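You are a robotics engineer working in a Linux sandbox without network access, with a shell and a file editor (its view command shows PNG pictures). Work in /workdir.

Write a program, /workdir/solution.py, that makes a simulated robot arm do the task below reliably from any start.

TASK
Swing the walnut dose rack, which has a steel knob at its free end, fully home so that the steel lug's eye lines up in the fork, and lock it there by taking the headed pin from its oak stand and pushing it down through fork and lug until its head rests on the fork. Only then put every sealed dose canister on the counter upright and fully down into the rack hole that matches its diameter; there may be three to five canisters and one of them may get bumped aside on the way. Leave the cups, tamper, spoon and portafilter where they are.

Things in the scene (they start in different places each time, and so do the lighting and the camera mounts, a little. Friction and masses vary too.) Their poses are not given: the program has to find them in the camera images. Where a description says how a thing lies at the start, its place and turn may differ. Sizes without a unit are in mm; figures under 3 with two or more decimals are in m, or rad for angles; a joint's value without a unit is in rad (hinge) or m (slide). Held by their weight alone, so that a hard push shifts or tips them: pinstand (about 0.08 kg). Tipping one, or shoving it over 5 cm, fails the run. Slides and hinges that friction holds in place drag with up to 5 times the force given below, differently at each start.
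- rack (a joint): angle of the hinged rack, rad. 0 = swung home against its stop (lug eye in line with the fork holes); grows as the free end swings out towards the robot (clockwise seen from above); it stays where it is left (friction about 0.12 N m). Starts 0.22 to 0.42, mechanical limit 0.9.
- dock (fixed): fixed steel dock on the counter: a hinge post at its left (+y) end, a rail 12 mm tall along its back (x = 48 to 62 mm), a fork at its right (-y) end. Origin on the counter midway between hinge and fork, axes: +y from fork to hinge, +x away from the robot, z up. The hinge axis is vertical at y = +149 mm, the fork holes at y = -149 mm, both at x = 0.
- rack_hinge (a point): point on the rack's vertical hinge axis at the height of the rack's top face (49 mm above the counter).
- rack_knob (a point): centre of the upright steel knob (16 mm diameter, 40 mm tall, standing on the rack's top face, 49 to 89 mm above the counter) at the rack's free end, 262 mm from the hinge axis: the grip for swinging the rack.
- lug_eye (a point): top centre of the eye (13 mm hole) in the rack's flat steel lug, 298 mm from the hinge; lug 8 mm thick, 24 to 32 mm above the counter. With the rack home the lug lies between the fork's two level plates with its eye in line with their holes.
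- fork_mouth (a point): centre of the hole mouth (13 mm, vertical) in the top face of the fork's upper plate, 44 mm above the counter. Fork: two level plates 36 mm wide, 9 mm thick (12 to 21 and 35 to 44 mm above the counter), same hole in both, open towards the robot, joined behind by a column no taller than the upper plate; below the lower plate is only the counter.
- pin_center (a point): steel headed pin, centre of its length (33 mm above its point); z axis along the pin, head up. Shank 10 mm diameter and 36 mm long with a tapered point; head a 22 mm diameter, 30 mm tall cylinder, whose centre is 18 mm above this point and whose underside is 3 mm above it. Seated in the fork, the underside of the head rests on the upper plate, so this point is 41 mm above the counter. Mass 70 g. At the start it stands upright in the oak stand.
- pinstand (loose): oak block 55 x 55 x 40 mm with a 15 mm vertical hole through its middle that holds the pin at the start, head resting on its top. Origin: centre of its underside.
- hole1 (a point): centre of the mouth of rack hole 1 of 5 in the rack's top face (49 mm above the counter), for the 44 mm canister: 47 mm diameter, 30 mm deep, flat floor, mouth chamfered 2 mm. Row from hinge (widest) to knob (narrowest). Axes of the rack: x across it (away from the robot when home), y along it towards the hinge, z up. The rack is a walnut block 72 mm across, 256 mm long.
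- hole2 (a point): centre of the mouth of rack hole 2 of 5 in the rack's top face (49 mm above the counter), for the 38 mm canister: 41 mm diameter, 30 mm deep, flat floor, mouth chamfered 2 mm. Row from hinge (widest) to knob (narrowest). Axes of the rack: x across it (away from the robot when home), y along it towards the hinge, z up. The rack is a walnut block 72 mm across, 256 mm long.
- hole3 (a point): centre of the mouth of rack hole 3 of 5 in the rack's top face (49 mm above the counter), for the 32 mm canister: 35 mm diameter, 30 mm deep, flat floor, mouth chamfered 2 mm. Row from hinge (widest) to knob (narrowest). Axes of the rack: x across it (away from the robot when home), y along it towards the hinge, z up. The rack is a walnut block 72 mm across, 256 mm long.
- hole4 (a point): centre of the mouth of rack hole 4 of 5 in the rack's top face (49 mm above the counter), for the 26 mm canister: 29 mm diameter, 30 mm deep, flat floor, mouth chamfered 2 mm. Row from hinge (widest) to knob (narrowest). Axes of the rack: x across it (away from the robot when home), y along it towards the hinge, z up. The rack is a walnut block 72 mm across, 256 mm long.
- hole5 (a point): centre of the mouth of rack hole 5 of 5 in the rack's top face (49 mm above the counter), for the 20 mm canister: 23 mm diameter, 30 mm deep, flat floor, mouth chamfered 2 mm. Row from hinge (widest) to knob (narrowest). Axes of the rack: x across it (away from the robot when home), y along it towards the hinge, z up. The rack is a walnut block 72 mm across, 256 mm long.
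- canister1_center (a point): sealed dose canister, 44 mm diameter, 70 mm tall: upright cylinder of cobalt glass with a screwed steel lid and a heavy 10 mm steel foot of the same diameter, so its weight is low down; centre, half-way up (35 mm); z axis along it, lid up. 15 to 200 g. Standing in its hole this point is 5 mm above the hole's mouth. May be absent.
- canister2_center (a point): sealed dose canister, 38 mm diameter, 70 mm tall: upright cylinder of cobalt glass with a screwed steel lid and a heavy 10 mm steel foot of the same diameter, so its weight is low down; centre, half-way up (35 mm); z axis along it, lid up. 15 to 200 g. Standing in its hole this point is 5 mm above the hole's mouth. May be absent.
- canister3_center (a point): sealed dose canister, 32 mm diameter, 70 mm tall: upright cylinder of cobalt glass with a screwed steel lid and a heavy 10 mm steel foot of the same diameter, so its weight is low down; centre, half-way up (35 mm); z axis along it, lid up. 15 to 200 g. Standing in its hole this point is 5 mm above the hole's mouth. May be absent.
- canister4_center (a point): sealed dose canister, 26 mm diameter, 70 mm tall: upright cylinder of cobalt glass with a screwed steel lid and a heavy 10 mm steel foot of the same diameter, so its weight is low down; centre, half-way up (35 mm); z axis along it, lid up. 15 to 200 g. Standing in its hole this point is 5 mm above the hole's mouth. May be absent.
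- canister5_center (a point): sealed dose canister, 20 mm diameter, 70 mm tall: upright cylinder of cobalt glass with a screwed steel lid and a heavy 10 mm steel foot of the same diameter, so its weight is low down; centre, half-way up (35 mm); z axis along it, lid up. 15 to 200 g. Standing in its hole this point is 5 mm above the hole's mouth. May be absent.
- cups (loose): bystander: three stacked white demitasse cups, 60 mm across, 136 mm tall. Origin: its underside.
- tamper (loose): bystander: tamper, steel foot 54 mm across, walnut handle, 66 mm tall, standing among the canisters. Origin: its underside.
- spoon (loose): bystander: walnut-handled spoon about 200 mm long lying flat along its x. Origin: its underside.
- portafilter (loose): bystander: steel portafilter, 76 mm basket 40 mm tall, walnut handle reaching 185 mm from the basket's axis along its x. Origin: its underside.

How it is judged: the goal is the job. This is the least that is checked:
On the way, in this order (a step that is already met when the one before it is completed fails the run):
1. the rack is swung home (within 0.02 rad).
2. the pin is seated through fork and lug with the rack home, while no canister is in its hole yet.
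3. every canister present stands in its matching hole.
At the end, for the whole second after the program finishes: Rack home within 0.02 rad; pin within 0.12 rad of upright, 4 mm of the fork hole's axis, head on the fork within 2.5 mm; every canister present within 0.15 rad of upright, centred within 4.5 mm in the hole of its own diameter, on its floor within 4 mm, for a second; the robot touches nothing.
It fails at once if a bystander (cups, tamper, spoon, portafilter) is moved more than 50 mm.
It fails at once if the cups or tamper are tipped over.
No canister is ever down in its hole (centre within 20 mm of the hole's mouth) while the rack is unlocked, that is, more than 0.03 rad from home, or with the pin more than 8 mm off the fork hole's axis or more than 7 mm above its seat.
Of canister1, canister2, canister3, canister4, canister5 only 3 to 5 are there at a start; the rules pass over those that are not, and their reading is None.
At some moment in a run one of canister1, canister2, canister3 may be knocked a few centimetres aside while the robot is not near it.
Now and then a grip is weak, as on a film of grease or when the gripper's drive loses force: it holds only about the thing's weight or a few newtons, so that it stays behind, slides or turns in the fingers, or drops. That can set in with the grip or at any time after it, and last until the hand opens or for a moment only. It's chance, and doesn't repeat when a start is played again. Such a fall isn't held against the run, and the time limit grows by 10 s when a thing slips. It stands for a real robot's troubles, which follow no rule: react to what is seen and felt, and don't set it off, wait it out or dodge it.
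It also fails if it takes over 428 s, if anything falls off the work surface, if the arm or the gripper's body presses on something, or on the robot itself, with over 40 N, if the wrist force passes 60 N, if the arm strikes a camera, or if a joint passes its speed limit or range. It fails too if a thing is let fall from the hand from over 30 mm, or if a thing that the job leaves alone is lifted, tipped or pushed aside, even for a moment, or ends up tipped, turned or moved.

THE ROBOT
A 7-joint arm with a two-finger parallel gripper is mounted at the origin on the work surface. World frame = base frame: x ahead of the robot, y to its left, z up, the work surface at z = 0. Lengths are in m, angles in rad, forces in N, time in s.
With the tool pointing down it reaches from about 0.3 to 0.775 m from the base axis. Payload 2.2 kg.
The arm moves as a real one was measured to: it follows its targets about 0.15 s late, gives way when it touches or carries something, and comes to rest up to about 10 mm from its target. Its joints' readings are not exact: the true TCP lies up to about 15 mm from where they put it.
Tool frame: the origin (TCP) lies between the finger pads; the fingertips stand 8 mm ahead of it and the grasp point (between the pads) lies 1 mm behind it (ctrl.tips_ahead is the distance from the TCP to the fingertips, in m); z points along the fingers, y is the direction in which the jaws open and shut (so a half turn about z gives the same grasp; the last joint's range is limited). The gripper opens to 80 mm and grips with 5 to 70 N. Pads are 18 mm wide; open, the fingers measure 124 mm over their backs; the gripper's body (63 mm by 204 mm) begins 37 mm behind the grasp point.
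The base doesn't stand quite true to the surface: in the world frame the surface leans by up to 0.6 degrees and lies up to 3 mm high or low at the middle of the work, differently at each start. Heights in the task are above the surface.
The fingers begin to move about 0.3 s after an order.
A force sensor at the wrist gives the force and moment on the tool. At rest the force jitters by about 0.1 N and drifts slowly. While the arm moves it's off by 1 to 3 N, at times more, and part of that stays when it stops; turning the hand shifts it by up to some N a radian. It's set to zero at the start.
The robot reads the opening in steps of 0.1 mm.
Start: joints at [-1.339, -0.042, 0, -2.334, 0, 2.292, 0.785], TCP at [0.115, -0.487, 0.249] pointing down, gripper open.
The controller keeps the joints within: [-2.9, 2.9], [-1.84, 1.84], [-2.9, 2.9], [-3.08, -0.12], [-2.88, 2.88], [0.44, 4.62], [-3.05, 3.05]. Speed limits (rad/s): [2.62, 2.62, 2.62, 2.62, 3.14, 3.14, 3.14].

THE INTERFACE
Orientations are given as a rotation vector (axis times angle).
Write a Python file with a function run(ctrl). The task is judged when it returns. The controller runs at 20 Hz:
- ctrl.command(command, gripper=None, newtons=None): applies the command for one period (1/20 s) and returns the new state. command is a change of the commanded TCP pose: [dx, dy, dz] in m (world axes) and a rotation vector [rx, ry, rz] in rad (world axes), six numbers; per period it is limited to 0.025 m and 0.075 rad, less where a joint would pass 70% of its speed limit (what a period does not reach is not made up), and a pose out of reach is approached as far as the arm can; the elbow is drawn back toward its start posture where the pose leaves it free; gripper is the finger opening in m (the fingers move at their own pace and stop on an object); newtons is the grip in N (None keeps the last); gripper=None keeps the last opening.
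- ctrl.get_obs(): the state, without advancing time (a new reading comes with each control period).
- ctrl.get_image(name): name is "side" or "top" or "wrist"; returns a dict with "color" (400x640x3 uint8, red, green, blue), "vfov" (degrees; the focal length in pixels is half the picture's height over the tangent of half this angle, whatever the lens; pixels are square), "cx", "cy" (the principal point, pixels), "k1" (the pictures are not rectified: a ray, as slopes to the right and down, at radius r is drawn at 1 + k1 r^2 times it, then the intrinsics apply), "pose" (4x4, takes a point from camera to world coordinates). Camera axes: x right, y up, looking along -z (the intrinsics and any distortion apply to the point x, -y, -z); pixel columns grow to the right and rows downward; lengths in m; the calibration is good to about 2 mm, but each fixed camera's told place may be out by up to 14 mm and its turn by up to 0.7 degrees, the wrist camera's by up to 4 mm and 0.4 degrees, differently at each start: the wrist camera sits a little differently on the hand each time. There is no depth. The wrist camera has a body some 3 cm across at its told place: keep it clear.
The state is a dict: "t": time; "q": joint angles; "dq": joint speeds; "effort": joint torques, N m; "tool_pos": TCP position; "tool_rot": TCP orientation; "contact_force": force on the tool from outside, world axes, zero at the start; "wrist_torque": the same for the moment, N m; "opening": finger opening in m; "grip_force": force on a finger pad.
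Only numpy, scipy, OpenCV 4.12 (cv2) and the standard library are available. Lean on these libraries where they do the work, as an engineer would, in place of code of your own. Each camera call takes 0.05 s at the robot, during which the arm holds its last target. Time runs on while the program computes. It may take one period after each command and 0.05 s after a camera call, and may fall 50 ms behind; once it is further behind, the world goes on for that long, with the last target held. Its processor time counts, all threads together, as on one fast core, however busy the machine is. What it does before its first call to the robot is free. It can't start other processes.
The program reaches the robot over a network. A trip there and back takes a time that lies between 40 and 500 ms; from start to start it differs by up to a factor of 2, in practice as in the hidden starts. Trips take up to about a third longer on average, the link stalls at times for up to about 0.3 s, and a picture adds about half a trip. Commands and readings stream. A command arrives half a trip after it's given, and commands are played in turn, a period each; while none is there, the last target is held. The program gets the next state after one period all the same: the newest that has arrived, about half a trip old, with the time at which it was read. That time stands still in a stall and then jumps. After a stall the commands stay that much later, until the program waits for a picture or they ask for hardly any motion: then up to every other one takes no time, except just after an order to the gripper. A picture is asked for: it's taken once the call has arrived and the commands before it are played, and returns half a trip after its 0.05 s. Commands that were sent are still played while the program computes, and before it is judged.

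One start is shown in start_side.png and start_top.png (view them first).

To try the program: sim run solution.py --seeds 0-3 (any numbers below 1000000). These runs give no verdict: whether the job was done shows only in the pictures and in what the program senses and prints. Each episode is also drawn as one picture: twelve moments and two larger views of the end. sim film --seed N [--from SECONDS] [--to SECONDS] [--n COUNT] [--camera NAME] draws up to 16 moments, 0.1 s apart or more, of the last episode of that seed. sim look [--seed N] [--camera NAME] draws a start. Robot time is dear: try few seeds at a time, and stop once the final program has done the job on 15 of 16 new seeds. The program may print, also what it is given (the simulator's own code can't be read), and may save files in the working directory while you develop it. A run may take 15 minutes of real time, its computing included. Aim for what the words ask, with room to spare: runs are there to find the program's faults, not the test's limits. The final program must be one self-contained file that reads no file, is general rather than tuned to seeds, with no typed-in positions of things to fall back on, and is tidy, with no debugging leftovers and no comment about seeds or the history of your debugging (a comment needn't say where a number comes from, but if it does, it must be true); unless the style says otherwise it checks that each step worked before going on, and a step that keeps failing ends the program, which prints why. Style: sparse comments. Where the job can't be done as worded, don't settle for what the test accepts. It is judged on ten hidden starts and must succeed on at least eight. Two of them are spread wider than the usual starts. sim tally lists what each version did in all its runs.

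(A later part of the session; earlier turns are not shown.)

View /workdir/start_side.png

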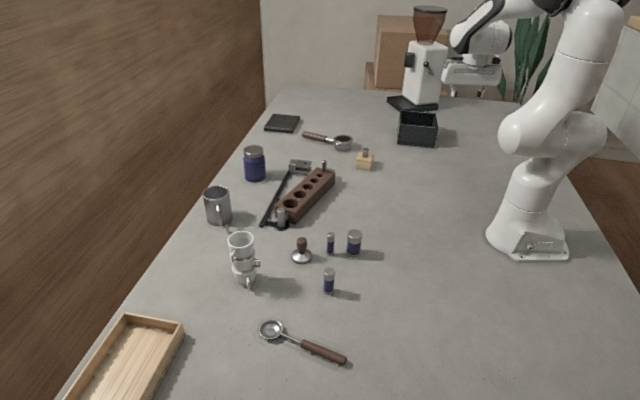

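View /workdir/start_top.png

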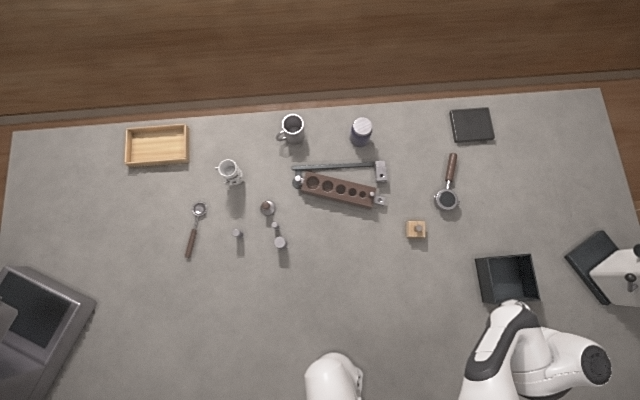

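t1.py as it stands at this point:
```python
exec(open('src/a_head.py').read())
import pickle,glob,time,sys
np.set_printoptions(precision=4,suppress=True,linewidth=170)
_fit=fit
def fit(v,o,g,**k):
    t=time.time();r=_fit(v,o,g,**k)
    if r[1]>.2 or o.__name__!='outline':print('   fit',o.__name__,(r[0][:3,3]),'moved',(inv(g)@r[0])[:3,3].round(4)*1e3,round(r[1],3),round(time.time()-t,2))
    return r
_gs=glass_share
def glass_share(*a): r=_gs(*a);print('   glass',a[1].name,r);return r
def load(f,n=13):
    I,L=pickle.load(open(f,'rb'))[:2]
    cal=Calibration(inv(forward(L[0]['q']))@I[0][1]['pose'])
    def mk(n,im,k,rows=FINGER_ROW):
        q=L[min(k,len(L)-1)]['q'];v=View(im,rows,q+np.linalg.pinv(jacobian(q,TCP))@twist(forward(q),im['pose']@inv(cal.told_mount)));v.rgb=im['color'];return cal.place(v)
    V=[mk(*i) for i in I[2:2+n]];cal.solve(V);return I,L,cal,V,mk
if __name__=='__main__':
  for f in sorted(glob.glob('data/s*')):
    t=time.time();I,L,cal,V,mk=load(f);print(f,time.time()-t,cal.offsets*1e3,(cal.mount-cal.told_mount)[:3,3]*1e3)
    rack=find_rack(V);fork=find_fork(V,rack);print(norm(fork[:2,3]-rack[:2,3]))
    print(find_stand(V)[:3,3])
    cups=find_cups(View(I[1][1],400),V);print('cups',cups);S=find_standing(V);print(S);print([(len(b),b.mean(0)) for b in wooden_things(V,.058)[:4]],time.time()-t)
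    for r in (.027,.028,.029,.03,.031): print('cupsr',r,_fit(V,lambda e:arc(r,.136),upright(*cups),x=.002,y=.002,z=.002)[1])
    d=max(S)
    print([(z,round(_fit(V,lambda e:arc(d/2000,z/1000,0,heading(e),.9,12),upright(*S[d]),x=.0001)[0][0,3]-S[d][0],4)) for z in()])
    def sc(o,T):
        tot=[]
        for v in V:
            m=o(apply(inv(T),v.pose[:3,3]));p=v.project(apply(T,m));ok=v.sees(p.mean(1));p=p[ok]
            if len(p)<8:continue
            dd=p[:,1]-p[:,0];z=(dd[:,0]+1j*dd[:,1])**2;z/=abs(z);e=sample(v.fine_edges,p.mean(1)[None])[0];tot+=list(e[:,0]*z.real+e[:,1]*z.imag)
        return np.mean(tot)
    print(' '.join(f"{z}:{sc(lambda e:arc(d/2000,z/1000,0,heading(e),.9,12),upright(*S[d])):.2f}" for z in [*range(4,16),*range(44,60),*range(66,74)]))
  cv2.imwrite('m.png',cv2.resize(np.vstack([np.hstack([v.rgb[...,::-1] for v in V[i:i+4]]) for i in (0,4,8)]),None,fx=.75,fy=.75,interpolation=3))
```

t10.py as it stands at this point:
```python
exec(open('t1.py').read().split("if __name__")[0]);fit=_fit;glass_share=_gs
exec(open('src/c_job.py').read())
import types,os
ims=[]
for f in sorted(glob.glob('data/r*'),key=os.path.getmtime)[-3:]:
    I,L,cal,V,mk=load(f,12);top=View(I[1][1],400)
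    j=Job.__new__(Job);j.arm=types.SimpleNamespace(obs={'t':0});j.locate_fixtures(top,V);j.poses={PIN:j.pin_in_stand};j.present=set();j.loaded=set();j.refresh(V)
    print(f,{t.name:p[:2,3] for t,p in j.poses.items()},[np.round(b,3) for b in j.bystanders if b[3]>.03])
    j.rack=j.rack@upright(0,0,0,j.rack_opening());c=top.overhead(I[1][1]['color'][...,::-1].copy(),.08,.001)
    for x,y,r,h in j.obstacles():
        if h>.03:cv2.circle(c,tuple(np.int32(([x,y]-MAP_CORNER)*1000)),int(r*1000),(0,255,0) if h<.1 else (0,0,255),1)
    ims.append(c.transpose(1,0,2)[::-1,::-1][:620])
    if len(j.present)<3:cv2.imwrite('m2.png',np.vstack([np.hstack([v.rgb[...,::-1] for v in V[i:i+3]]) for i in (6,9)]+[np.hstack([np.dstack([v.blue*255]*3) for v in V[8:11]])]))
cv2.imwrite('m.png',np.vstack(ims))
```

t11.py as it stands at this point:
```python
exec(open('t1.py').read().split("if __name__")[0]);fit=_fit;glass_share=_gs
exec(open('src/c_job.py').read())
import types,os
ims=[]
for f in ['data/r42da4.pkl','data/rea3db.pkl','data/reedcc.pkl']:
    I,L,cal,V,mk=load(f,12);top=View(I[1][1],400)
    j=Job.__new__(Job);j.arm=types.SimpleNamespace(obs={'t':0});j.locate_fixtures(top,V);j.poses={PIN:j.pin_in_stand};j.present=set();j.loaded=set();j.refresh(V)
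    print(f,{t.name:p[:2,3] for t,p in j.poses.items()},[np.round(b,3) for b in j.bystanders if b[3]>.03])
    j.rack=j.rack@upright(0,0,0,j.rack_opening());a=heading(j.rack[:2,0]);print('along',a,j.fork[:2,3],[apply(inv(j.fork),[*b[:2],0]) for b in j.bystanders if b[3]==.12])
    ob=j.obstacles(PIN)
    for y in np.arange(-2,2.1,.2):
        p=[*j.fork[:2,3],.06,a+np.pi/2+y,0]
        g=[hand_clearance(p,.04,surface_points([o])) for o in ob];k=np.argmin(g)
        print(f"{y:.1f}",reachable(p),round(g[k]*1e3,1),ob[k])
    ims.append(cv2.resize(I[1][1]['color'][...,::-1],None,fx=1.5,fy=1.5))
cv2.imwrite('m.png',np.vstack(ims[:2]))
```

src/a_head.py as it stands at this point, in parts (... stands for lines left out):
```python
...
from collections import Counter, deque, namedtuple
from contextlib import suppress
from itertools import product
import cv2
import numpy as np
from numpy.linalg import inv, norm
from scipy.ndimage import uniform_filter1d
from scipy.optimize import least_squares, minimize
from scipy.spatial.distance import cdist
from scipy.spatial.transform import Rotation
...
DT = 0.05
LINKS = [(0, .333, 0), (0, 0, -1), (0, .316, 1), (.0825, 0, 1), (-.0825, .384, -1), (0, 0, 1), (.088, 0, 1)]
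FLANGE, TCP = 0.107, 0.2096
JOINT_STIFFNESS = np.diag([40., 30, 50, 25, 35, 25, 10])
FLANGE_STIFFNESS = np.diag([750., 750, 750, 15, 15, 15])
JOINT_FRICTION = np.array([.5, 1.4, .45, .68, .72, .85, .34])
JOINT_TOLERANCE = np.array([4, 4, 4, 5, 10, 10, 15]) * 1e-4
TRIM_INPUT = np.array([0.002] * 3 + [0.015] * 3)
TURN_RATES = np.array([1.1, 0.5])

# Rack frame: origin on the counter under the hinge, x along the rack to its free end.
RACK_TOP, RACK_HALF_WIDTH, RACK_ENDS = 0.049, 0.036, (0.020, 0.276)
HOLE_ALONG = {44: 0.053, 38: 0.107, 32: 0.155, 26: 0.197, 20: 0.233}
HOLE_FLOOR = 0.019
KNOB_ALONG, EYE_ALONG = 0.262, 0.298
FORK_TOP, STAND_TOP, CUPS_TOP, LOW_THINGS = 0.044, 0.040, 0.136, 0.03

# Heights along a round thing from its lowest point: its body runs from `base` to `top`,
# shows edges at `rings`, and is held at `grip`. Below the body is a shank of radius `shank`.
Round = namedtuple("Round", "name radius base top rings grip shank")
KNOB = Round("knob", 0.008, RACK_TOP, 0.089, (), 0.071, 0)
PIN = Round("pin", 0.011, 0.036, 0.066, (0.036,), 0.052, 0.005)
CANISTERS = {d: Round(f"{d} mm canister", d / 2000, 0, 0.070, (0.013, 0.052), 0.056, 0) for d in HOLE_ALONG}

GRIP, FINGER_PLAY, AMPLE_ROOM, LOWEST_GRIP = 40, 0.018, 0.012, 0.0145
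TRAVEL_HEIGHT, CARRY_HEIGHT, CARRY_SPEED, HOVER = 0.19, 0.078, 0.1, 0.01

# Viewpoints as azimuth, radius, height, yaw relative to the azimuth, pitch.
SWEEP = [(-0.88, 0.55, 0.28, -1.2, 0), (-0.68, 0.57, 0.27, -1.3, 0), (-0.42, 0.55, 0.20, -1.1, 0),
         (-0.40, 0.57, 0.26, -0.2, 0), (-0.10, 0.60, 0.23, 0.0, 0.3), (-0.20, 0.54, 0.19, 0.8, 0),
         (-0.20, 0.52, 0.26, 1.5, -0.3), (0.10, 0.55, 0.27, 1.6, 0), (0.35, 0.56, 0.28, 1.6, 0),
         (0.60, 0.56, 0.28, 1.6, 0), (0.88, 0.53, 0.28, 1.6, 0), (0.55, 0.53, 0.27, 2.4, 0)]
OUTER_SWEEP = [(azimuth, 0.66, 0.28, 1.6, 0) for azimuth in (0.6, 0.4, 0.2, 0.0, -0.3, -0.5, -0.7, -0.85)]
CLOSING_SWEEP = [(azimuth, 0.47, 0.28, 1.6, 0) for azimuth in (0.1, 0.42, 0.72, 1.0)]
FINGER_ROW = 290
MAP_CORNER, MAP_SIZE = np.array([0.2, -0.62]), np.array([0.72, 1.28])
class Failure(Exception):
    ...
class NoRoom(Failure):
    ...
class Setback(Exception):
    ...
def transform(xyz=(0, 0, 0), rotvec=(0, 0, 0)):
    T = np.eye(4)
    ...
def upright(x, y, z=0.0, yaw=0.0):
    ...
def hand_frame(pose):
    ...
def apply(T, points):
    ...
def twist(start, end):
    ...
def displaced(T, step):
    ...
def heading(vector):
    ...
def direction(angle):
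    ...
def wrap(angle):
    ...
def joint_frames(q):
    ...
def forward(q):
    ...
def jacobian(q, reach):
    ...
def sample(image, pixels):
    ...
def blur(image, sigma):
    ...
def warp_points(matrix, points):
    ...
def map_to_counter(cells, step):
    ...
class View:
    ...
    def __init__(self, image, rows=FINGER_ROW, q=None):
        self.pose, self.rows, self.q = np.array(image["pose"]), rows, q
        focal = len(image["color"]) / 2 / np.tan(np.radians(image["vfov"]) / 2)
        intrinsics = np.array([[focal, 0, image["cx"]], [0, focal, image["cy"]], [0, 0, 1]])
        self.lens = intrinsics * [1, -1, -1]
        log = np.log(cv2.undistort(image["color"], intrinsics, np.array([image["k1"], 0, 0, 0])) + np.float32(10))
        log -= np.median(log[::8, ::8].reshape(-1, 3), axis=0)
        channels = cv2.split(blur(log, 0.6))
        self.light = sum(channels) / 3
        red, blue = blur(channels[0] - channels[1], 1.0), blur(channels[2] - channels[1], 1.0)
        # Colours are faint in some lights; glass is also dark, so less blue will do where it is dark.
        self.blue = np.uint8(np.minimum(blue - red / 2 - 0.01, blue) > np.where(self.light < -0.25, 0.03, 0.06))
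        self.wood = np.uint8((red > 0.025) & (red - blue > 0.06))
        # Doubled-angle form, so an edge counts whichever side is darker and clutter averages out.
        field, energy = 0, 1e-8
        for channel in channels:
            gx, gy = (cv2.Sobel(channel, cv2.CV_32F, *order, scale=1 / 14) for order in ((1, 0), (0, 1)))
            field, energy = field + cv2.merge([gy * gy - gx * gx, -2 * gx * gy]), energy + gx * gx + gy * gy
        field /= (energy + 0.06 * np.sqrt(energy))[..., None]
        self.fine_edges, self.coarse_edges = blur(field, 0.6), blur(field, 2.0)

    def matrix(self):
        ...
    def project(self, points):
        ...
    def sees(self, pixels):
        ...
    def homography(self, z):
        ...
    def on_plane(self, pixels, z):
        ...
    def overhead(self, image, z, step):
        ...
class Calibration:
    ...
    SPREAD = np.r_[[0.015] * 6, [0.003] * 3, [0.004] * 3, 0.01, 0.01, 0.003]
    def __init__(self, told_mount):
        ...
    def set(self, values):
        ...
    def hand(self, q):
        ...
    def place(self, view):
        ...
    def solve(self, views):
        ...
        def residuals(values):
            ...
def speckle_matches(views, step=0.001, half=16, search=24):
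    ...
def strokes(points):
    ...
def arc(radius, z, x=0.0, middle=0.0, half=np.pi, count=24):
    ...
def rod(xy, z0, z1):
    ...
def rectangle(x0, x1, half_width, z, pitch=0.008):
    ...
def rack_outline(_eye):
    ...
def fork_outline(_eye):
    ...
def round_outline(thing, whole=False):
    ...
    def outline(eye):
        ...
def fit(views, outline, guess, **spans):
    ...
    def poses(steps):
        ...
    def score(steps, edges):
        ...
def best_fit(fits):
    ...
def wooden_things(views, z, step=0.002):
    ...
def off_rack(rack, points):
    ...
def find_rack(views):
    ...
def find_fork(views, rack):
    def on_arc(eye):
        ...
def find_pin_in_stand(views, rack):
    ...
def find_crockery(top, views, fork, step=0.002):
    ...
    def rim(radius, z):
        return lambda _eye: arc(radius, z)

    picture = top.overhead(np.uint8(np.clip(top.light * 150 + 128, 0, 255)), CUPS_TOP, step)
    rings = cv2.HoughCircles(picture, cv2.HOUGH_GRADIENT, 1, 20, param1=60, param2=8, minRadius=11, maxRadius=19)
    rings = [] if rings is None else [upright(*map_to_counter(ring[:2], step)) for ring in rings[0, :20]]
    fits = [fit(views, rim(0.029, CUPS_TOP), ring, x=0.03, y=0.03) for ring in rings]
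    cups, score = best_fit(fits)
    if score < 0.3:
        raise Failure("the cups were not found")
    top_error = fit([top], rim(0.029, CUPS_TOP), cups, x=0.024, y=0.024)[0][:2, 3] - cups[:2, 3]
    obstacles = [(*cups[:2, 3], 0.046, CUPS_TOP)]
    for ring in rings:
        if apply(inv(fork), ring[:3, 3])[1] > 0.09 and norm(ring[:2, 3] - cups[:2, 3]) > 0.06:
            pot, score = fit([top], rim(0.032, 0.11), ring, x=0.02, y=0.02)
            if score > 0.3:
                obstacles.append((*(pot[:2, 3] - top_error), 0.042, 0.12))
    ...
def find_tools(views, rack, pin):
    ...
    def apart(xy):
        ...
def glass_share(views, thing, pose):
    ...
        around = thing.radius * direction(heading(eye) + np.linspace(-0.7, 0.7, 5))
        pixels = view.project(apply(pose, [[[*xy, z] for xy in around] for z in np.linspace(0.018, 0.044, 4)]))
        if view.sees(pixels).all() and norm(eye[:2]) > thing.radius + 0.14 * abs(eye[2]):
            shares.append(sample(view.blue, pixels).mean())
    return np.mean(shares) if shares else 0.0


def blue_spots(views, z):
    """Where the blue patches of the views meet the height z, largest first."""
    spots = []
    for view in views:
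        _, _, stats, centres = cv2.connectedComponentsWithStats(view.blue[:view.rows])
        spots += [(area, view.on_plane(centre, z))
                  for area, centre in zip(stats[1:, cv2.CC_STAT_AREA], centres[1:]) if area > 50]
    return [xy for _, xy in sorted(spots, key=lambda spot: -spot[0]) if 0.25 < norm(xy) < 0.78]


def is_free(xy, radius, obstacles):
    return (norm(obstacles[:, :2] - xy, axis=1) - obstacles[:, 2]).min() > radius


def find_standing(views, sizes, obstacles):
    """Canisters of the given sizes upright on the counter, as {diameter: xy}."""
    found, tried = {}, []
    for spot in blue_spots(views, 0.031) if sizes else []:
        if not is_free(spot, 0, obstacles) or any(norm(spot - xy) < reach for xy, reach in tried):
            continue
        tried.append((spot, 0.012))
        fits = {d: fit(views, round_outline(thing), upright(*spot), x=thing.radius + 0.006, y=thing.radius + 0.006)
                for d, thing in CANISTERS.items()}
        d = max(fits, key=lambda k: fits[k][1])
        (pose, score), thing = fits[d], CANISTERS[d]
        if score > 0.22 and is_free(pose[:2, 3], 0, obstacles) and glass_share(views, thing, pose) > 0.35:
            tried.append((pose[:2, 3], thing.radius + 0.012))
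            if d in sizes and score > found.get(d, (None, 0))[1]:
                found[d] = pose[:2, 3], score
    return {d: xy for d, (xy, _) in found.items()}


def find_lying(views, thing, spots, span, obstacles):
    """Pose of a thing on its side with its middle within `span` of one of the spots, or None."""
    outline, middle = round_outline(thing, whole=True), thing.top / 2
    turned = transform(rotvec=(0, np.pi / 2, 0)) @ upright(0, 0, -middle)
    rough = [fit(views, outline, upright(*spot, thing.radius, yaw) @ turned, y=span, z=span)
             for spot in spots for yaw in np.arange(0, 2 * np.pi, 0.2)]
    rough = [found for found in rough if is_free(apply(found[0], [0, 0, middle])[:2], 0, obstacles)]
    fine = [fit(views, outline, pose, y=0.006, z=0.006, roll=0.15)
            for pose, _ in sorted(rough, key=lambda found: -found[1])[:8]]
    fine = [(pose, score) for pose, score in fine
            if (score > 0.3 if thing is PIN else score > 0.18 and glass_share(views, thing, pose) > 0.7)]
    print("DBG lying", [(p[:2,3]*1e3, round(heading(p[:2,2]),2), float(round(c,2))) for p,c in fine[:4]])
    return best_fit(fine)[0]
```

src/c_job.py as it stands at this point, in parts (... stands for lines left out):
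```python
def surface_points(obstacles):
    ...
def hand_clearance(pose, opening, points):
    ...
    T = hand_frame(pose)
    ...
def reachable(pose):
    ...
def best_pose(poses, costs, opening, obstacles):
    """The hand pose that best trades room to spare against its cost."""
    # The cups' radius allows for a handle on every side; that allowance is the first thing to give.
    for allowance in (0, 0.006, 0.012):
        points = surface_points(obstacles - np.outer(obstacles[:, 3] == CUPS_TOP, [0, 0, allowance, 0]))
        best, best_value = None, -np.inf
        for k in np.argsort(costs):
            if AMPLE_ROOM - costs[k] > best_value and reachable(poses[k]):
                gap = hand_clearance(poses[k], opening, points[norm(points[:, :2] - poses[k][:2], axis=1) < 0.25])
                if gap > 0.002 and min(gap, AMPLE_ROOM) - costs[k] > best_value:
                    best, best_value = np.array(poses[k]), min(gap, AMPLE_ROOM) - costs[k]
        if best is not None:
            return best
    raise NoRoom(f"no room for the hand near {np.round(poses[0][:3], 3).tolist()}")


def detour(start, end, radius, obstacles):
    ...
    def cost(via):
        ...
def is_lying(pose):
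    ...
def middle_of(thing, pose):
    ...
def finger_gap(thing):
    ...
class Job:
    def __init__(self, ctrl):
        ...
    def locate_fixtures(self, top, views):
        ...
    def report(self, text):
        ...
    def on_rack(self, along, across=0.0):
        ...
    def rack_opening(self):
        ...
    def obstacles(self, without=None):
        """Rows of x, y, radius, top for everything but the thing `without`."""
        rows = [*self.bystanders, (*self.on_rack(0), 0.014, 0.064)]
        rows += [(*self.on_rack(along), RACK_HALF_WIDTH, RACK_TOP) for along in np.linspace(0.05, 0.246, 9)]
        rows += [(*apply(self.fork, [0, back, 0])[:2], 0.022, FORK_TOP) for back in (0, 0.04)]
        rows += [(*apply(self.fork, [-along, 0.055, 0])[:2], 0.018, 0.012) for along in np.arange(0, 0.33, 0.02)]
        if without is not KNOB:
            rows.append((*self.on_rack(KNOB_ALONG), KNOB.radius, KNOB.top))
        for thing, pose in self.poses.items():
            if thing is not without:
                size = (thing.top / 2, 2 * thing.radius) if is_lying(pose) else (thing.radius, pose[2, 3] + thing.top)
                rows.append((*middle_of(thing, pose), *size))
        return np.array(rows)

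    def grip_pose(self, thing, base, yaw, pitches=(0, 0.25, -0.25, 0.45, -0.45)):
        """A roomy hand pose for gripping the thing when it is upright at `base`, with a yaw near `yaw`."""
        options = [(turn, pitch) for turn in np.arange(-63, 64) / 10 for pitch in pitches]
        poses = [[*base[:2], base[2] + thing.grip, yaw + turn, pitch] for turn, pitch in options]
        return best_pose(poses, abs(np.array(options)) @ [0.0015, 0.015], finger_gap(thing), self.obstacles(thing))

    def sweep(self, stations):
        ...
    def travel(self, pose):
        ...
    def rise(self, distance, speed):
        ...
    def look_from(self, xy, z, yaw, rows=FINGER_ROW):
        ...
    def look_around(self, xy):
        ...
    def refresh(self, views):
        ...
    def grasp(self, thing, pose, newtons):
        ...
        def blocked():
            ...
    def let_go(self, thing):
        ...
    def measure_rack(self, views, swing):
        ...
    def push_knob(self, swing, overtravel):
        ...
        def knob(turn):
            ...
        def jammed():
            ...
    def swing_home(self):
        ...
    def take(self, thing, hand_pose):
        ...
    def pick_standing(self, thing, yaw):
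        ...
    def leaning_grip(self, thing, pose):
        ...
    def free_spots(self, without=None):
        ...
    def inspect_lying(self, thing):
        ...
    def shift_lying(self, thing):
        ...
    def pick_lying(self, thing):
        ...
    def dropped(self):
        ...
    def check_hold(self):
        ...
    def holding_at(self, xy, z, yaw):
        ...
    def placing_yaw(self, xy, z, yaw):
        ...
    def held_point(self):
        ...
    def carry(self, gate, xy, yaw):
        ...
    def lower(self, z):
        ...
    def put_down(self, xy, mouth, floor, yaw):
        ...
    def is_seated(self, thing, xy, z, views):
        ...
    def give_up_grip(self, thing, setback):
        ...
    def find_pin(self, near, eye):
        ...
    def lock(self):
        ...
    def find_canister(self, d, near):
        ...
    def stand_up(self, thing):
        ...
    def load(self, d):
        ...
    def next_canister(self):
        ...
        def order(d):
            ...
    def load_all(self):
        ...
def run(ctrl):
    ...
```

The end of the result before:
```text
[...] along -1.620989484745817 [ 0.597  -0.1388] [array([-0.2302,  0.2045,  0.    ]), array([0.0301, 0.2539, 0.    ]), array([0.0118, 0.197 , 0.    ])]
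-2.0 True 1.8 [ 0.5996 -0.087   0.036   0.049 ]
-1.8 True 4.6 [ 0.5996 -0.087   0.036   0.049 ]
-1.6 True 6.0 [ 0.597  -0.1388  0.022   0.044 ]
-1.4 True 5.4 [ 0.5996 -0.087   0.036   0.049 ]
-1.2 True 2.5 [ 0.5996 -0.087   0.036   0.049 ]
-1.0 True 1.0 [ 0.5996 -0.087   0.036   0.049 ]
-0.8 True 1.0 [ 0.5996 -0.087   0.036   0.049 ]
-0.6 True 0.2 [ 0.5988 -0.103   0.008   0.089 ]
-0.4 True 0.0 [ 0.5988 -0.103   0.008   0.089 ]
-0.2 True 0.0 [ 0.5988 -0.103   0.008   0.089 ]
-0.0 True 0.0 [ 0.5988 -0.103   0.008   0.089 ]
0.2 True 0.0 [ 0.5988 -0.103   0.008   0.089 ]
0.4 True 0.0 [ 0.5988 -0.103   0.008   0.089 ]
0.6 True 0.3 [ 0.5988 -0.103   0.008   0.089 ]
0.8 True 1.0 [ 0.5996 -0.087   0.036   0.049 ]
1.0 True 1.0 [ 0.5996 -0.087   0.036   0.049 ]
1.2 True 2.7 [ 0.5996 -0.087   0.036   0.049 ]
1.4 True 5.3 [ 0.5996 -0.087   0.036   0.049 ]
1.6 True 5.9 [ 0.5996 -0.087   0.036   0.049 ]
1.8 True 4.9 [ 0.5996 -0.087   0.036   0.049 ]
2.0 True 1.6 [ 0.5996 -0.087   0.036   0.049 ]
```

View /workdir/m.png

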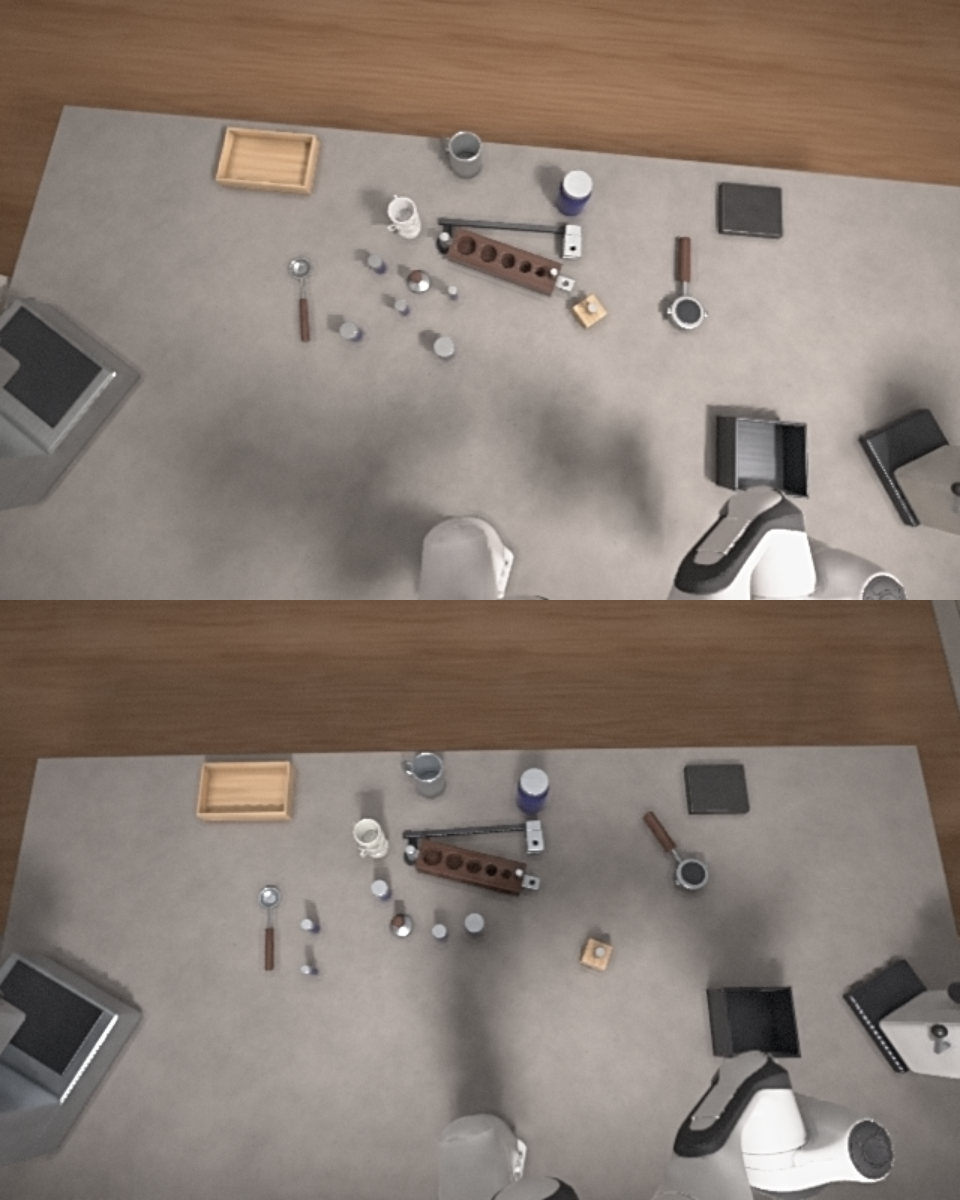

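```bash
cd /workdir; cat > t12.py <<'E'
exec(open('t1.py').read().split("if __name__")[0]);fit=_fit;glass_share=_gs
exec(open('src/c_job.py').read())
import types,os
for f in sorted(glob.glob('data/r*')):
  try:
    I,L,cal,V,mk=load(f,12);top=View(I[1][1],400)
    rack=find_rack(V);fork=find_fork(V,rack);ob=find_crockery(top,V,fork)
    V+= [mk(*i) for i in I[14:20] if i[0]=='wrist']
    print(f,fork[:2,3])
    for b in ob[1:]:
        res=[]
        for r in (.028,.031,.034,.037,.04):
            p,s=fit(V,lambda e:arc(r,.11),upright(*b[:2]),x=.02,y=.02,z=.03);res.append((round(s,2),r,(p[:3,3]+[-b[0],-b[1],.11]).round(3)))
        print('   ',np.round(b[:2],3),apply(inv(fork),[*b[:2],0])[:2].round(3),max(res,key=lambda r:r[0]))
  except Exception as e:print(f,e)
E
python3 t12.py | grep -v calibrated
```

```bash
cd /workdir; cat > t13.py <<'E'
exec(open('t1.py').read().split("if __name__")[0])
I,L,cal,V,mk=load('data/reedcc.pkl',12)
print(len(I))
def ov(v):
    c=cv2.undistort(v.rgb,v.lens*[1,-1,-1],np.array([I[0][1]['k1'],0,0,0]))[...,::-1].copy();e=cv2.morphologyEx(v.blue,cv2.MORPH_GRADIENT,np.ones((2,2)))>0;c[e]=(0,255,0);return c
cv2.imwrite('m.png',np.vstack([np.hstack([ov(v) for v in V[i:i+3]]) for i in (6,9)]))
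for d in (44,38):
  for k in range(7,12):
    print(d,k,end=' ');p,s=_fit([V[k]],round_outline(CANISTERS[d]),upright(.41,.25),x=.06,y=.06);print(p[:2,3],s)
E
python3 t13.py
```

View /workdir/m.png

```text
data/r08d3e.pkl [ 0.5824 -0.1129]
    [0.809 0.132] [-0.219  0.252] (0.0, 0.028, array([0.  , 0.  , 0.11]))
    [ 0.846 -0.184] [0.099 0.254] (0.0, 0.028, array([0.  , 0.  , 0.11]))
    [ 0.795 -0.168] [0.077 0.206] (0.0, 0.028, array([0.  , 0.  , 0.11]))
    [0.764 0.122] [-0.214  0.206] (0.0, 0.028, array([0.  , 0.  , 0.11]))
data/r1d30d.pkl [ 0.5986 -0.2283]
    [0.817 0.073] [-0.312  0.202] (0.0, 0.028, array([0.  , 0.  , 0.11]))
    [ 0.818 -0.125] [-0.115  0.213] (0.0, 0.028, array([0.  , 0.  , 0.11]))
data/r1d334.pkl [ 0.6424 -0.151 ]
    [0.763 0.073] [-0.228  0.112] (np.float64(0.42), 0.031, array([0.015, 0.013, 0.116]))
    [ 0.827 -0.159] [0.001 0.184] (0.0, 0.028, array([0.  , 0.  , 0.11]))
    [ 0.816 -0.083] [-0.074  0.171] (0.0, 0.028, array([0.  , 0.  , 0.11]))
data/r3d35a.pkl [ 0.584  -0.2086]
    [0.878 0.09 ] [-0.273  0.318] (0.0, 0.028, array([0.  , 0.  , 0.11]))
    [ 0.846 -0.115] [-0.071  0.268] (0.0, 0.028, array([0.  , 0.  , 0.11]))
    [ 0.781 -0.103] [-0.089  0.205] (0.0, 0.028, array([0.  , 0.  , 0.11]))
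data/r40cb4.pkl [ 0.603  -0.1955]
    [0.856 0.107] [-0.327  0.221] (0.0, 0.028, array([0.  , 0.  , 0.11]))
    [0.804 0.098] [-0.312  0.17 ] (0.0, 0.028, array([0.  , 0.  , 0.11]))
    [ 0.775 -0.149] [-0.064  0.166] (np.float64(0.49), 0.031, array([ 0.027, -0.022,  0.047]))
    [ 0.822 -0.162] [-0.056  0.215] (0.0, 0.028, array([0.  , 0.  , 0.11]))
data/r42da4.pkl [ 0.6813 -0.1737]
    [0.878 0.094] [-0.263  0.202] (0.0, 0.028, array([0.  , 0.  , 0.11]))
    [ 0.812 -0.166] [-0.005  0.131] (0.0, 0.028, array([0.  , 0.  , 0.11]))
    [ 0.823 -0.102] [-0.069  0.143] (0.0, 0.028, array([0.  , 0.  , 0.11]))
data/r55617.pkl [ 0.6013 -0.2676]
    [0.803 0.055] [-0.337  0.176] (np.float64(0.6), 0.031, array([-0.017,  0.01 ,  0.116]))
    [0.769 0.054] [-0.333  0.142] (np.float64(0.35), 0.034, array([0.022, 0.012, 0.112]))
    [ 0.817 -0.147] [-0.137  0.206] (0.0, 0.028, array([0.  , 0.  , 0.11]))
data/r5d00e.pkl [ 0.6404 -0.1931]
    [ 0.841 -0.172] [-0.032  0.199] (0.0, 0.028, array([0.  , 0.  , 0.11]))
    [0.811 0.1  ] [-0.303  0.153] (0.0, 0.028, array([0.  , 0.  , 0.11]))
data/r7ba81.pkl [ 0.5716 -0.2855]
    [ 0.852 -0.128] [-0.188  0.261] (0.0, 0.028, array([0.  , 0.  , 0.11]))
    [0.801 0.082] [-0.391  0.187] (0.0, 0.028, array([0.  , 0.  , 0.11]))
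    [ 0.796 -0.114] [-0.196  0.204] (0.0, 0.028, array([0.  , 0.  , 0.11]))
data/r88685.pkl [ 0.5598 -0.3626]
    [0.809 0.103] [-0.488  0.203] (0.0, 0.028, array([0.  , 0.  , 0.11]))
    [ 0.811 -0.18 ] [-0.206  0.232] (0.0, 0.028, array([0.  , 0.  , 0.11]))
data/rc7cf3.pkl [ 0.613  -0.3745]
    [ 0.857 -0.177] [-0.206  0.237] (0.0, 0.028, array([0.  , 0.  , 0.11]))
    [0.804 0.074] [-0.454  0.176] (0.0, 0.028, array([0.  , 0.  , 0.11]))
data/rea3db.pkl [ 0.6848 -0.1358]
    [ 0.812 -0.129] [0.    0.127] (0.0, 0.028, array([0.  , 0.  , 0.11]))
    [0.854 0.119] [-0.245  0.183] (0.0, 0.028, array([0.  , 0.  , 0.11]))
data/reedcc.pkl [ 0.597  -0.1388]
    [0.813 0.081] [-0.23   0.204] (0.0, 0.028, array([0.  , 0.  , 0.11]))
    [ 0.849 -0.182] [0.03  0.254] (0.0, 0.028, array([0.  , 0.  , 0.11]))
    [ 0.793 -0.16 ] [0.012 0.197] (0.0, 0.028, array([0.  , 0.  , 0.11]))
data/ref87a.pkl [ 0.6254 -0.2935]
    [0.828 0.105] [-0.419  0.155] (0.0, 0.028, array([0.  , 0.  , 0.11]))
    [ 0.859 -0.118] [-0.201  0.212] (0.0, 0.028, array([0.  , 0.  , 0.11]))
    [ 0.831 -0.51 ] [0.192 0.23 ] (0.0, 0.028, array([0.  , 0.  , 0.11]))
data/rfbce8.pkl [ 0.5296 -0.2795]
    [0.839 0.082] [-0.386  0.278] (0.0, 0.028, array([0.  , 0.  , 0.11]))
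    [ 0.865 -0.123] [-0.184  0.321] (0.0, 0.028, array([0.  , 0.  , 0.11]))
data/rfe3ee.pkl [ 0.6285 -0.2011]
    [ 0.858 -0.129] [-0.068  0.231] (0.0, 0.028, array([0.  , 0.  , 0.11]))
    [0.85  0.094] [-0.291  0.227] (0.0, 0.028, array([0.  , 0.  , 0.11]))
    [0.769 0.026] [-0.225  0.145] (np.float64(0.3), 0.04, array([ 0.056, -0.005,  0.065]))
```

```text
calibrated on 1516 patches, median error 0.12 mm
14
44 7 [0.41 0.25] 0.0
44 8 [0.4266 0.271 ] 0.4714958667755127
44 9 [0.4262 0.271 ] 0.5480054616928101
44 10 [0.4261 0.2713] 0.5443664789199829
44 11 [0.4265 0.2709] 0.47755712270736694
38 7 [0.41 0.25] 0.0
38 8 [0.4301 0.2726] 0.3015091121196747
38 9 [0.4104 0.2272] 0.46415504813194275
38 10 [0.424  0.2747] 0.5724839568138123
38 11 [0.4101 0.2269] 0.4381025433540344
```

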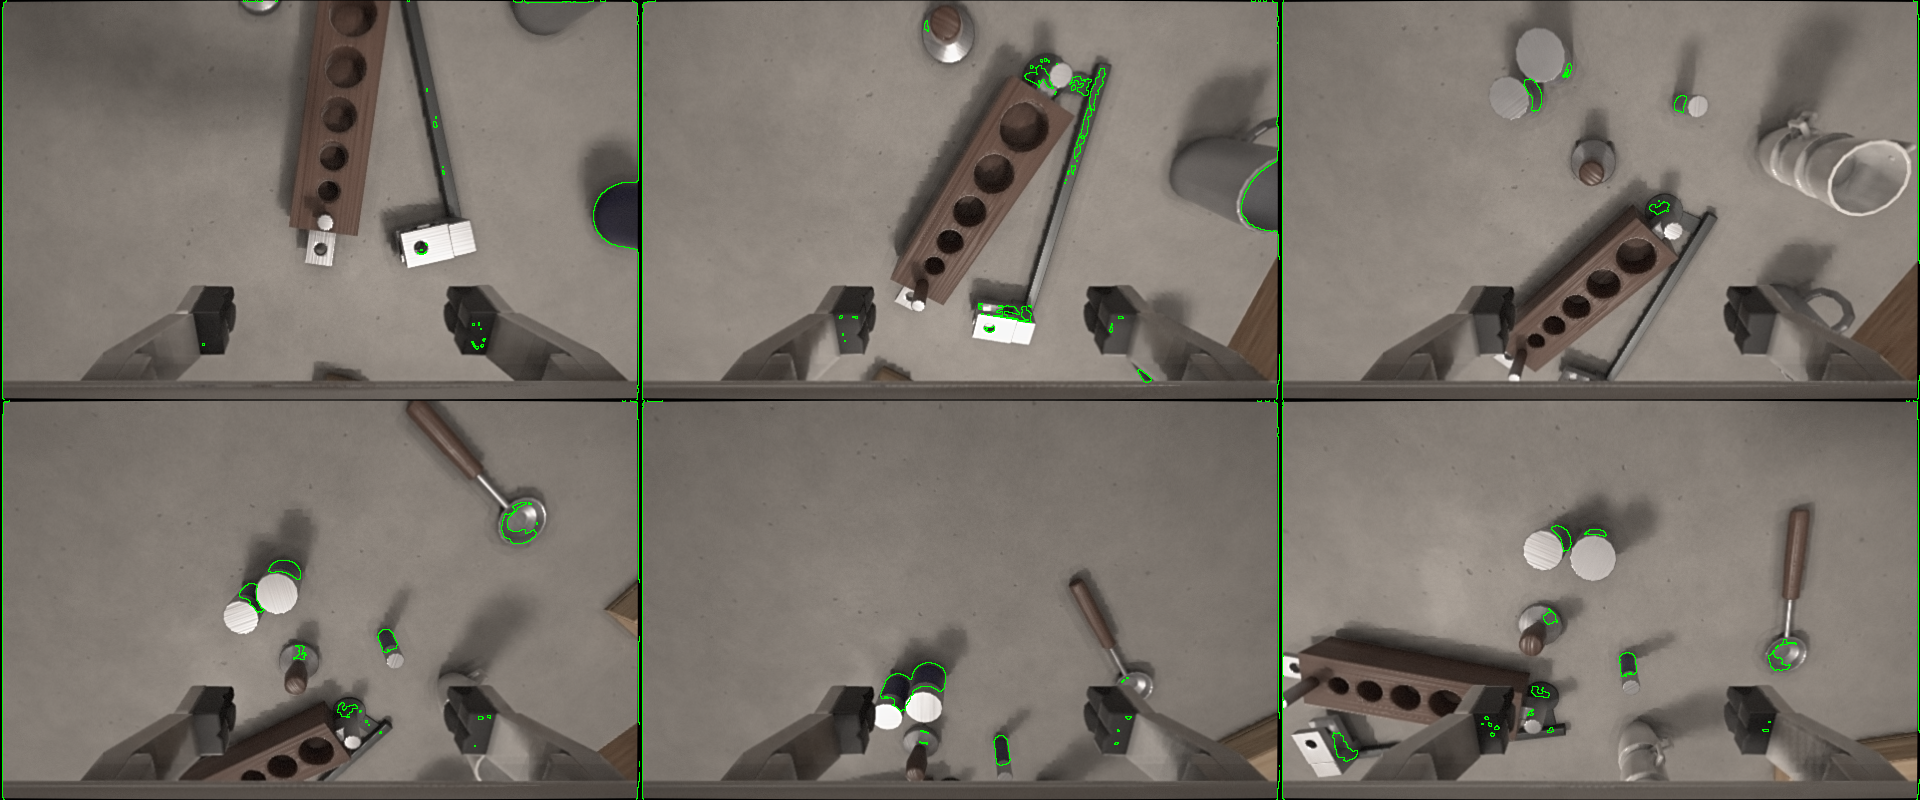

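```bash
cd /workdir; cp -r src src_v2; python3 - <<'E'
def sub(f,a,b):
    s=open(f).read();assert s.count(a)==1,(a,s.count(a));open(f,'w').write(s.replace(a,b))
A,C='src/a_head.py','src/c_job.py'
sub(A,'(0.036,), 0.052, 0.005)','(0.036,), 0.056, 0.005)')
sub(A,'''        self.wood = np.uint8(''','''        self.blue[:8] = self.blue[:, :8] = self.blue[:, -8:] = 0
        self.wood = np.uint8(''')
sub(A,'''def blue_spots(views, z):
    """Where the blue patches of the views meet the height z, largest first."""
    spots = []
    for view in views:
        _, _, stats, centres = cv2.connectedComponentsWithStats(view.blue[:view.rows])
        spots += [(area, view.on_plane(centre, z))
                  for area, centre in zip(stats[1:, cv2.CC_STAT_AREA], centres[1:]) if area > 50]
''','''def blue_spots(views, z, behind=0.0):
    """Points at height z, `behind` the blue patches of the views, largest patch first."""
    spots = []
    for view in views:
        _, _, stats, centres = cv2.connectedComponentsWithStats(view.blue[:view.rows])
        for area, xy in zip(stats[1:, cv2.CC_STAT_AREA], view.on_plane(centres, z)[1:]):
            if area > 50:
                spots.append((area, xy + behind * direction(heading(xy - view.pose[:2, 3]))))
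''')
s=open(A).read();i=s.index('def find_standing');j=s.index('def find_lying')
s=s[:i]+'''def find_standing(views, sizes, obstacles):
    """Canisters of the given sizes upright on the counter, as {diameter: xy}."""
    found, tried = {}, []
    for spot in blue_spots(views, 0.031, behind=0.008) if sizes else []:
        if not is_free(spot, 0.002, obstacles) or any(norm(spot - xy) < 0.012 for xy in tried):
            continue
        tried.append(spot)
        fits = {d: fit(views, round_outline(thing), upright(*spot), x=thing.radius + 0.004, y=thing.radius + 0.004)
                for d, thing in CANISTERS.items()}
        d = max(fits, key=lambda k: fits[k][1] * is_free(fits[k][0][:2, 3], 0, obstacles))
        (pose, score), thing = fits[d], CANISTERS[d]
        if score > 0.22 and is_free(pose[:2, 3], 0, obstacles) and glass_share(views, thing, pose) > 0.35:
            print("DBG standing", d, pose[:2,3]*1e3, round(score,2), round(glass_share(views, thing, pose),2))
            obstacles = np.vstack([obstacles, [*pose[:2, 3], thing.radius + 0.002, thing.top]])
            if d in sizes and score > found.get(d, (None, 0))[1]:
                found[d] = pose[:2, 3], score
    return {d: xy for d, (xy, _) in found.items()}


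'''+s[j:];open(A,'w').write(s)
sub(A,'FORK_TOP, STAND_TOP, CUPS_TOP, LOW_THINGS = 0.044, 0.040, 0.136, 0.03','FORK_TOP, STAND_TOP, CUPS_TOP, POT_TOP, LOW_THINGS = 0.044, 0.040, 0.136, 0.12, 0.03')
sub(A,'0.042, 0.12))','0.042, POT_TOP))')
sub(A,'TRAVEL_HEIGHT, CARRY_HEIGHT','LEANS = (0, 0.25, -0.25, 0.45, -0.45)\nTRAVEL_HEIGHT, CARRY_HEIGHT')
sub(C,'''    # The cups' radius allows for a handle on every side; that allowance is the first thing to give.
    for allowance in (0, 0.006, 0.012):
        points = surface_points(obstacles - np.outer(obstacles[:, 3] == CUPS_TOP, [0, 0, allowance, 0]))''',
'''    # The crockery's radii allow for a handle on every side; that allowance is the first thing to give.
    crockery = np.isin(obstacles[:, 3], [CUPS_TOP, POT_TOP])
    for allowance in (0, 0.006, 0.012):
        points = surface_points(obstacles - np.outer(crockery, [0, 0, allowance, 0]))''')
sub(C,'(*self.on_rack(0), 0.014, 0.064)]','(*self.on_rack(0), 0.014, 0.064), (*self.on_rack(0), 0.025, 0.04)]')
sub(C,'pitches=(0, 0.25, -0.25, 0.45, -0.45)','pitches=LEANS')
E
cat > t14.py <<'E'
exec(open('t1.py').read().split("if __name__")[0]);fit=_fit;glass_share=_gs
exec(open('src/c_job.py').read())
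import types
J=[]
for f in sorted(glob.glob('data/r*')):
    try:
        I,L,cal,V,mk=load(f,12)
        j=Job.__new__(Job);j.arm=types.SimpleNamespace(obs={'t':0});j.locate_fixtures(View(I[1][1],400),V);j.poses={PIN:j.pin_in_stand};j.present=set();j.loaded=set();t=time.time();j.refresh(V)
        print(f,sorted(j.present),round(time.time()-t,1));J.append((f,{**j.__dict__,'poses':{t.name:p for t,p in j.poses.items()}}))
        # single views: anything that is not a real canister?
        real=dict(j.poses);j.poses={PIN:j.pin_in_stand};ob=j.obstacles();ob=ob[ob[:,3]>LOW_THINGS]
        import io,contextlib
        for k,v in enumerate(V):
            with contextlib.redirect_stdout(io.StringIO()): S=find_standing([v],set(CANISTERS),ob)
            for d,xy in S.items():
                if CANISTERS[d] not in real or norm(real[CANISTERS[d]][:2,3]-xy)>.004: print('   odd',k,d,xy,[(t.name,round(norm(p[:2,3]-xy),3)) for t,p in real.items() if norm(p[:2,3]-xy)<.04])
    except Failure as e:print(f,'FAIL',e)
pickle.dump(J,open('jobs.pkl','wb'))
E
python3 t14.py | grep -v calibrated
```

```text
DBG standing 38 [455.318  133.1231] 0.3 0.46
DBG standing 44 [560.3068 280.7467] 0.37 0.78
DBG standing 32 [483.9479 378.0986] 0.38 0.87
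DBG standing 20 [403.4559 227.2583] 0.46 0.91
data/r08d3e.pkl [20, 32, 38, 44] 4.3
   odd 6 32 [0.455  0.1296] [('38 mm canister', np.float64(0.003))]
   odd 9 38 [0.422  0.1841] []
   odd 11 38 [0.5562 0.2818] [('44 mm canister', np.float64(0.004))]
DBG standing 26 [470.3694 128.2485] 0.44 1.0
DBG standing 38 [618.1206 136.782 ] 0.23 0.49
DBG standing 20 [563.4675 375.858 ] 0.41 1.0
data/r1d30d.pkl [20, 26, 38] 4.9
   odd 4 38 [0.552  0.1531] []
   odd 4 44 [0.518  0.2057] []
   odd 6 20 [0.4623 0.1452] [('26 mm canister', np.float64(0.019))]
DBG standing 26 [458.6477  86.3795] 0.44 0.93
DBG standing 32 [433.7112 216.5185] 0.4 0.77
DBG standing 44 [534.2199 333.2527] 0.39 0.98
data/r1d334.pkl [26, 32, 44] 2.9
DBG standing 32 [444.4128 221.1944] 0.4 0.92
DBG standing 44 [401.6279 275.5688] 0.41 0.79
DBG standing 20 [589.1493 316.1896] 0.5 1.0
data/r3d35a.pkl [20, 32, 44] 3.3
DBG standing 26 [509.8    137.7745] 0.45 0.99
DBG standing 38 [518.9579  68.1314] 0.41 1.0
DBG standing 32 [431.7968 200.237 ] 0.44 0.9
DBG standing 44 [464.1442 416.0707] 0.36 0.82
DBG standing 20 [491.3724 344.2646] 0.36 0.73
data/r40cb4.pkl [20, 26, 32, 38, 44] 1.2
   odd 3 26 [0.6375 0.1349] []
   odd 7 26 [0.4329 0.1967] [('32 mm canister', np.float64(0.004))]
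DBG standing 44 [423.2731  94.8098] 0.32 0.66
DBG standing 38 [438.4411 307.6378] 0.39 0.8
DBG standing 26 [505.1354 201.4701] 0.44 0.99
DBG standing 20 [550.2393  90.3659] 0.42 1.0
DBG standing 44 [382.1414  76.7764] 0.29 0.45
DBG standing 32 [600.6731 272.3194] 0.51 1.0
data/r42da4.pkl [20, 26, 32, 38, 44] 3.6
   odd 8 44 [0.3822 0.0767] []
   odd 9 44 [0.3824 0.0773] []
   odd 11 44 [0.3819 0.0769] []
   odd 11 26 [0.5972 0.2727] [('32 mm canister', np.float64(0.003))]
DBG standing 32 [509.6766  81.3856] 0.48 1.0
DBG standing 44 [489.8761 234.2485] 0.51 1.0
DBG standing 20 [ 321.7168 -553.4218] 0.37 1.0
DBG standing 38 [454.4374 443.9038] 0.46 1.0
DBG standing 26 [459.2215 152.537 ] 0.5 1.0
DBG standing 20 [450.9994 380.2724] 0.44 1.0
data/r55617.pkl [20, 26, 32, 38, 44] 1.9
   odd 0 20 [ 0.3217 -0.5534] []
   odd 6 20 [0.4601 0.1492] [('26 mm canister', np.float64(0.003))]
DBG standing 38 [502.5627 282.4326] 0.47 1.0
DBG standing 32 [449.7548 211.2217] 0.4 0.98
DBG standing 20 [369.3949 382.3188] 0.38 0.88
data/r5d00e.pkl [20, 32, 38] 1.6
   odd 11 20 [0.3693 0.387 ] [('20 mm canister', np.float64(0.005))]
DBG standing 38 [517.2902  62.5002] 0.31 0.58
DBG standing 26 [393.397  245.9807] 0.43 0.98
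DBG standing 20 [661.0138 252.1529] 0.38 1.0
data/r7ba81.pkl [20, 26, 38] 1.7
   odd 8 38 [0.4476 0.051 ] []
   odd 11 38 [0.4472 0.0512] []
DBG standing 44 [404.1571 201.8968] 0.35 0.95
DBG standing 38 [483.844  246.9174] 0.39 0.98
DBG standing 26 [454.2692  50.2604] 0.45 1.0
DBG standing 20 [443.2867 143.1145] 0.42 0.99
DBG standing 32 [502.0927 464.4691] 0.59 1.0
data/r88685.pkl [20, 26, 32, 38, 44] 1.4
DBG standing 26 [579.4204 253.1411] 0.42 1.0
DBG standing 32 [401.1301 203.7131] 0.29 0.75
DBG standing 20 [492.374  264.9874] 0.39 1.0
DBG standing 44 [545.9008 396.3626] 0.44 1.0
data/rc7cf3.pkl [20, 26, 32, 44] 2.7
   odd 4 26 [0.5876 0.2343] [('26 mm canister', np.float64(0.021))]
   odd 10 32 [0.3585 0.2093] []
   odd 11 20 [0.5759 0.2536] [('26 mm canister', np.float64(0.004))]
   odd 11 32 [0.3432 0.2109] []
DBG standing 38 [573.946  229.8566] 0.46 1.0
DBG standing 32 [471.4659  91.5018] 0.47 0.96
DBG standing 44 [489.1168  12.2502] 0.5 1.0
DBG standing 26 [491.6132 392.7781] 0.46 1.0
DBG standing 20 [390.3161 389.7165] 0.46 1.0
data/rea3db.pkl [20, 26, 32, 38, 44] 2.3
   odd 2 20 [ 0.7081 -0.1126] []
   odd 8 38 [0.4893 0.0165] [('44 mm canister', np.float64(0.004))]
   odd 9 32 [0.5709 0.233 ] [('38 mm canister', np.float64(0.004))]
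DBG standing 44 [426.2545 270.8363] 0.5 0.97
DBG standing 38 [410.3316 226.777 ] 0.42 0.8
DBG standing 20 [572.7692 283.1715] 0.48 0.98
data/reedcc.pkl [20, 38, 44] 1.3
DBG standing 44 [574.2379  34.714 ] 0.46 1.0
DBG standing 20 [533.5448 256.9906] 0.41 0.93
DBG standing 32 [496.6216 241.9522] 0.35 0.67
data/ref87a.pkl [20, 32, 44] 1.7
   odd 4 32 [0.4449 0.2271] []
   odd 8 38 [0.5729 0.039 ] [('44 mm canister', np.float64(0.004))]
DBG standing 38 [547.2897 228.4295] 0.41 0.88
DBG standing 32 [572.7179 321.6851] 0.4 1.0
DBG standing 20 [409.9571 214.5226] 0.41 0.99
DBG standing 26 [451.2501 363.8862] 0.35 1.0
data/rfbce8.pkl [20, 26, 32, 38] 2.5
DBG standing 26 [468.2272 123.1307] 0.44 0.94
DBG standing 44 [531.4751 262.4943] 0.42 0.98
DBG standing 32 [332.7471 365.0173] 0.31 0.95
data/rfe3ee.pkl [26, 32, 44] 2.2
```

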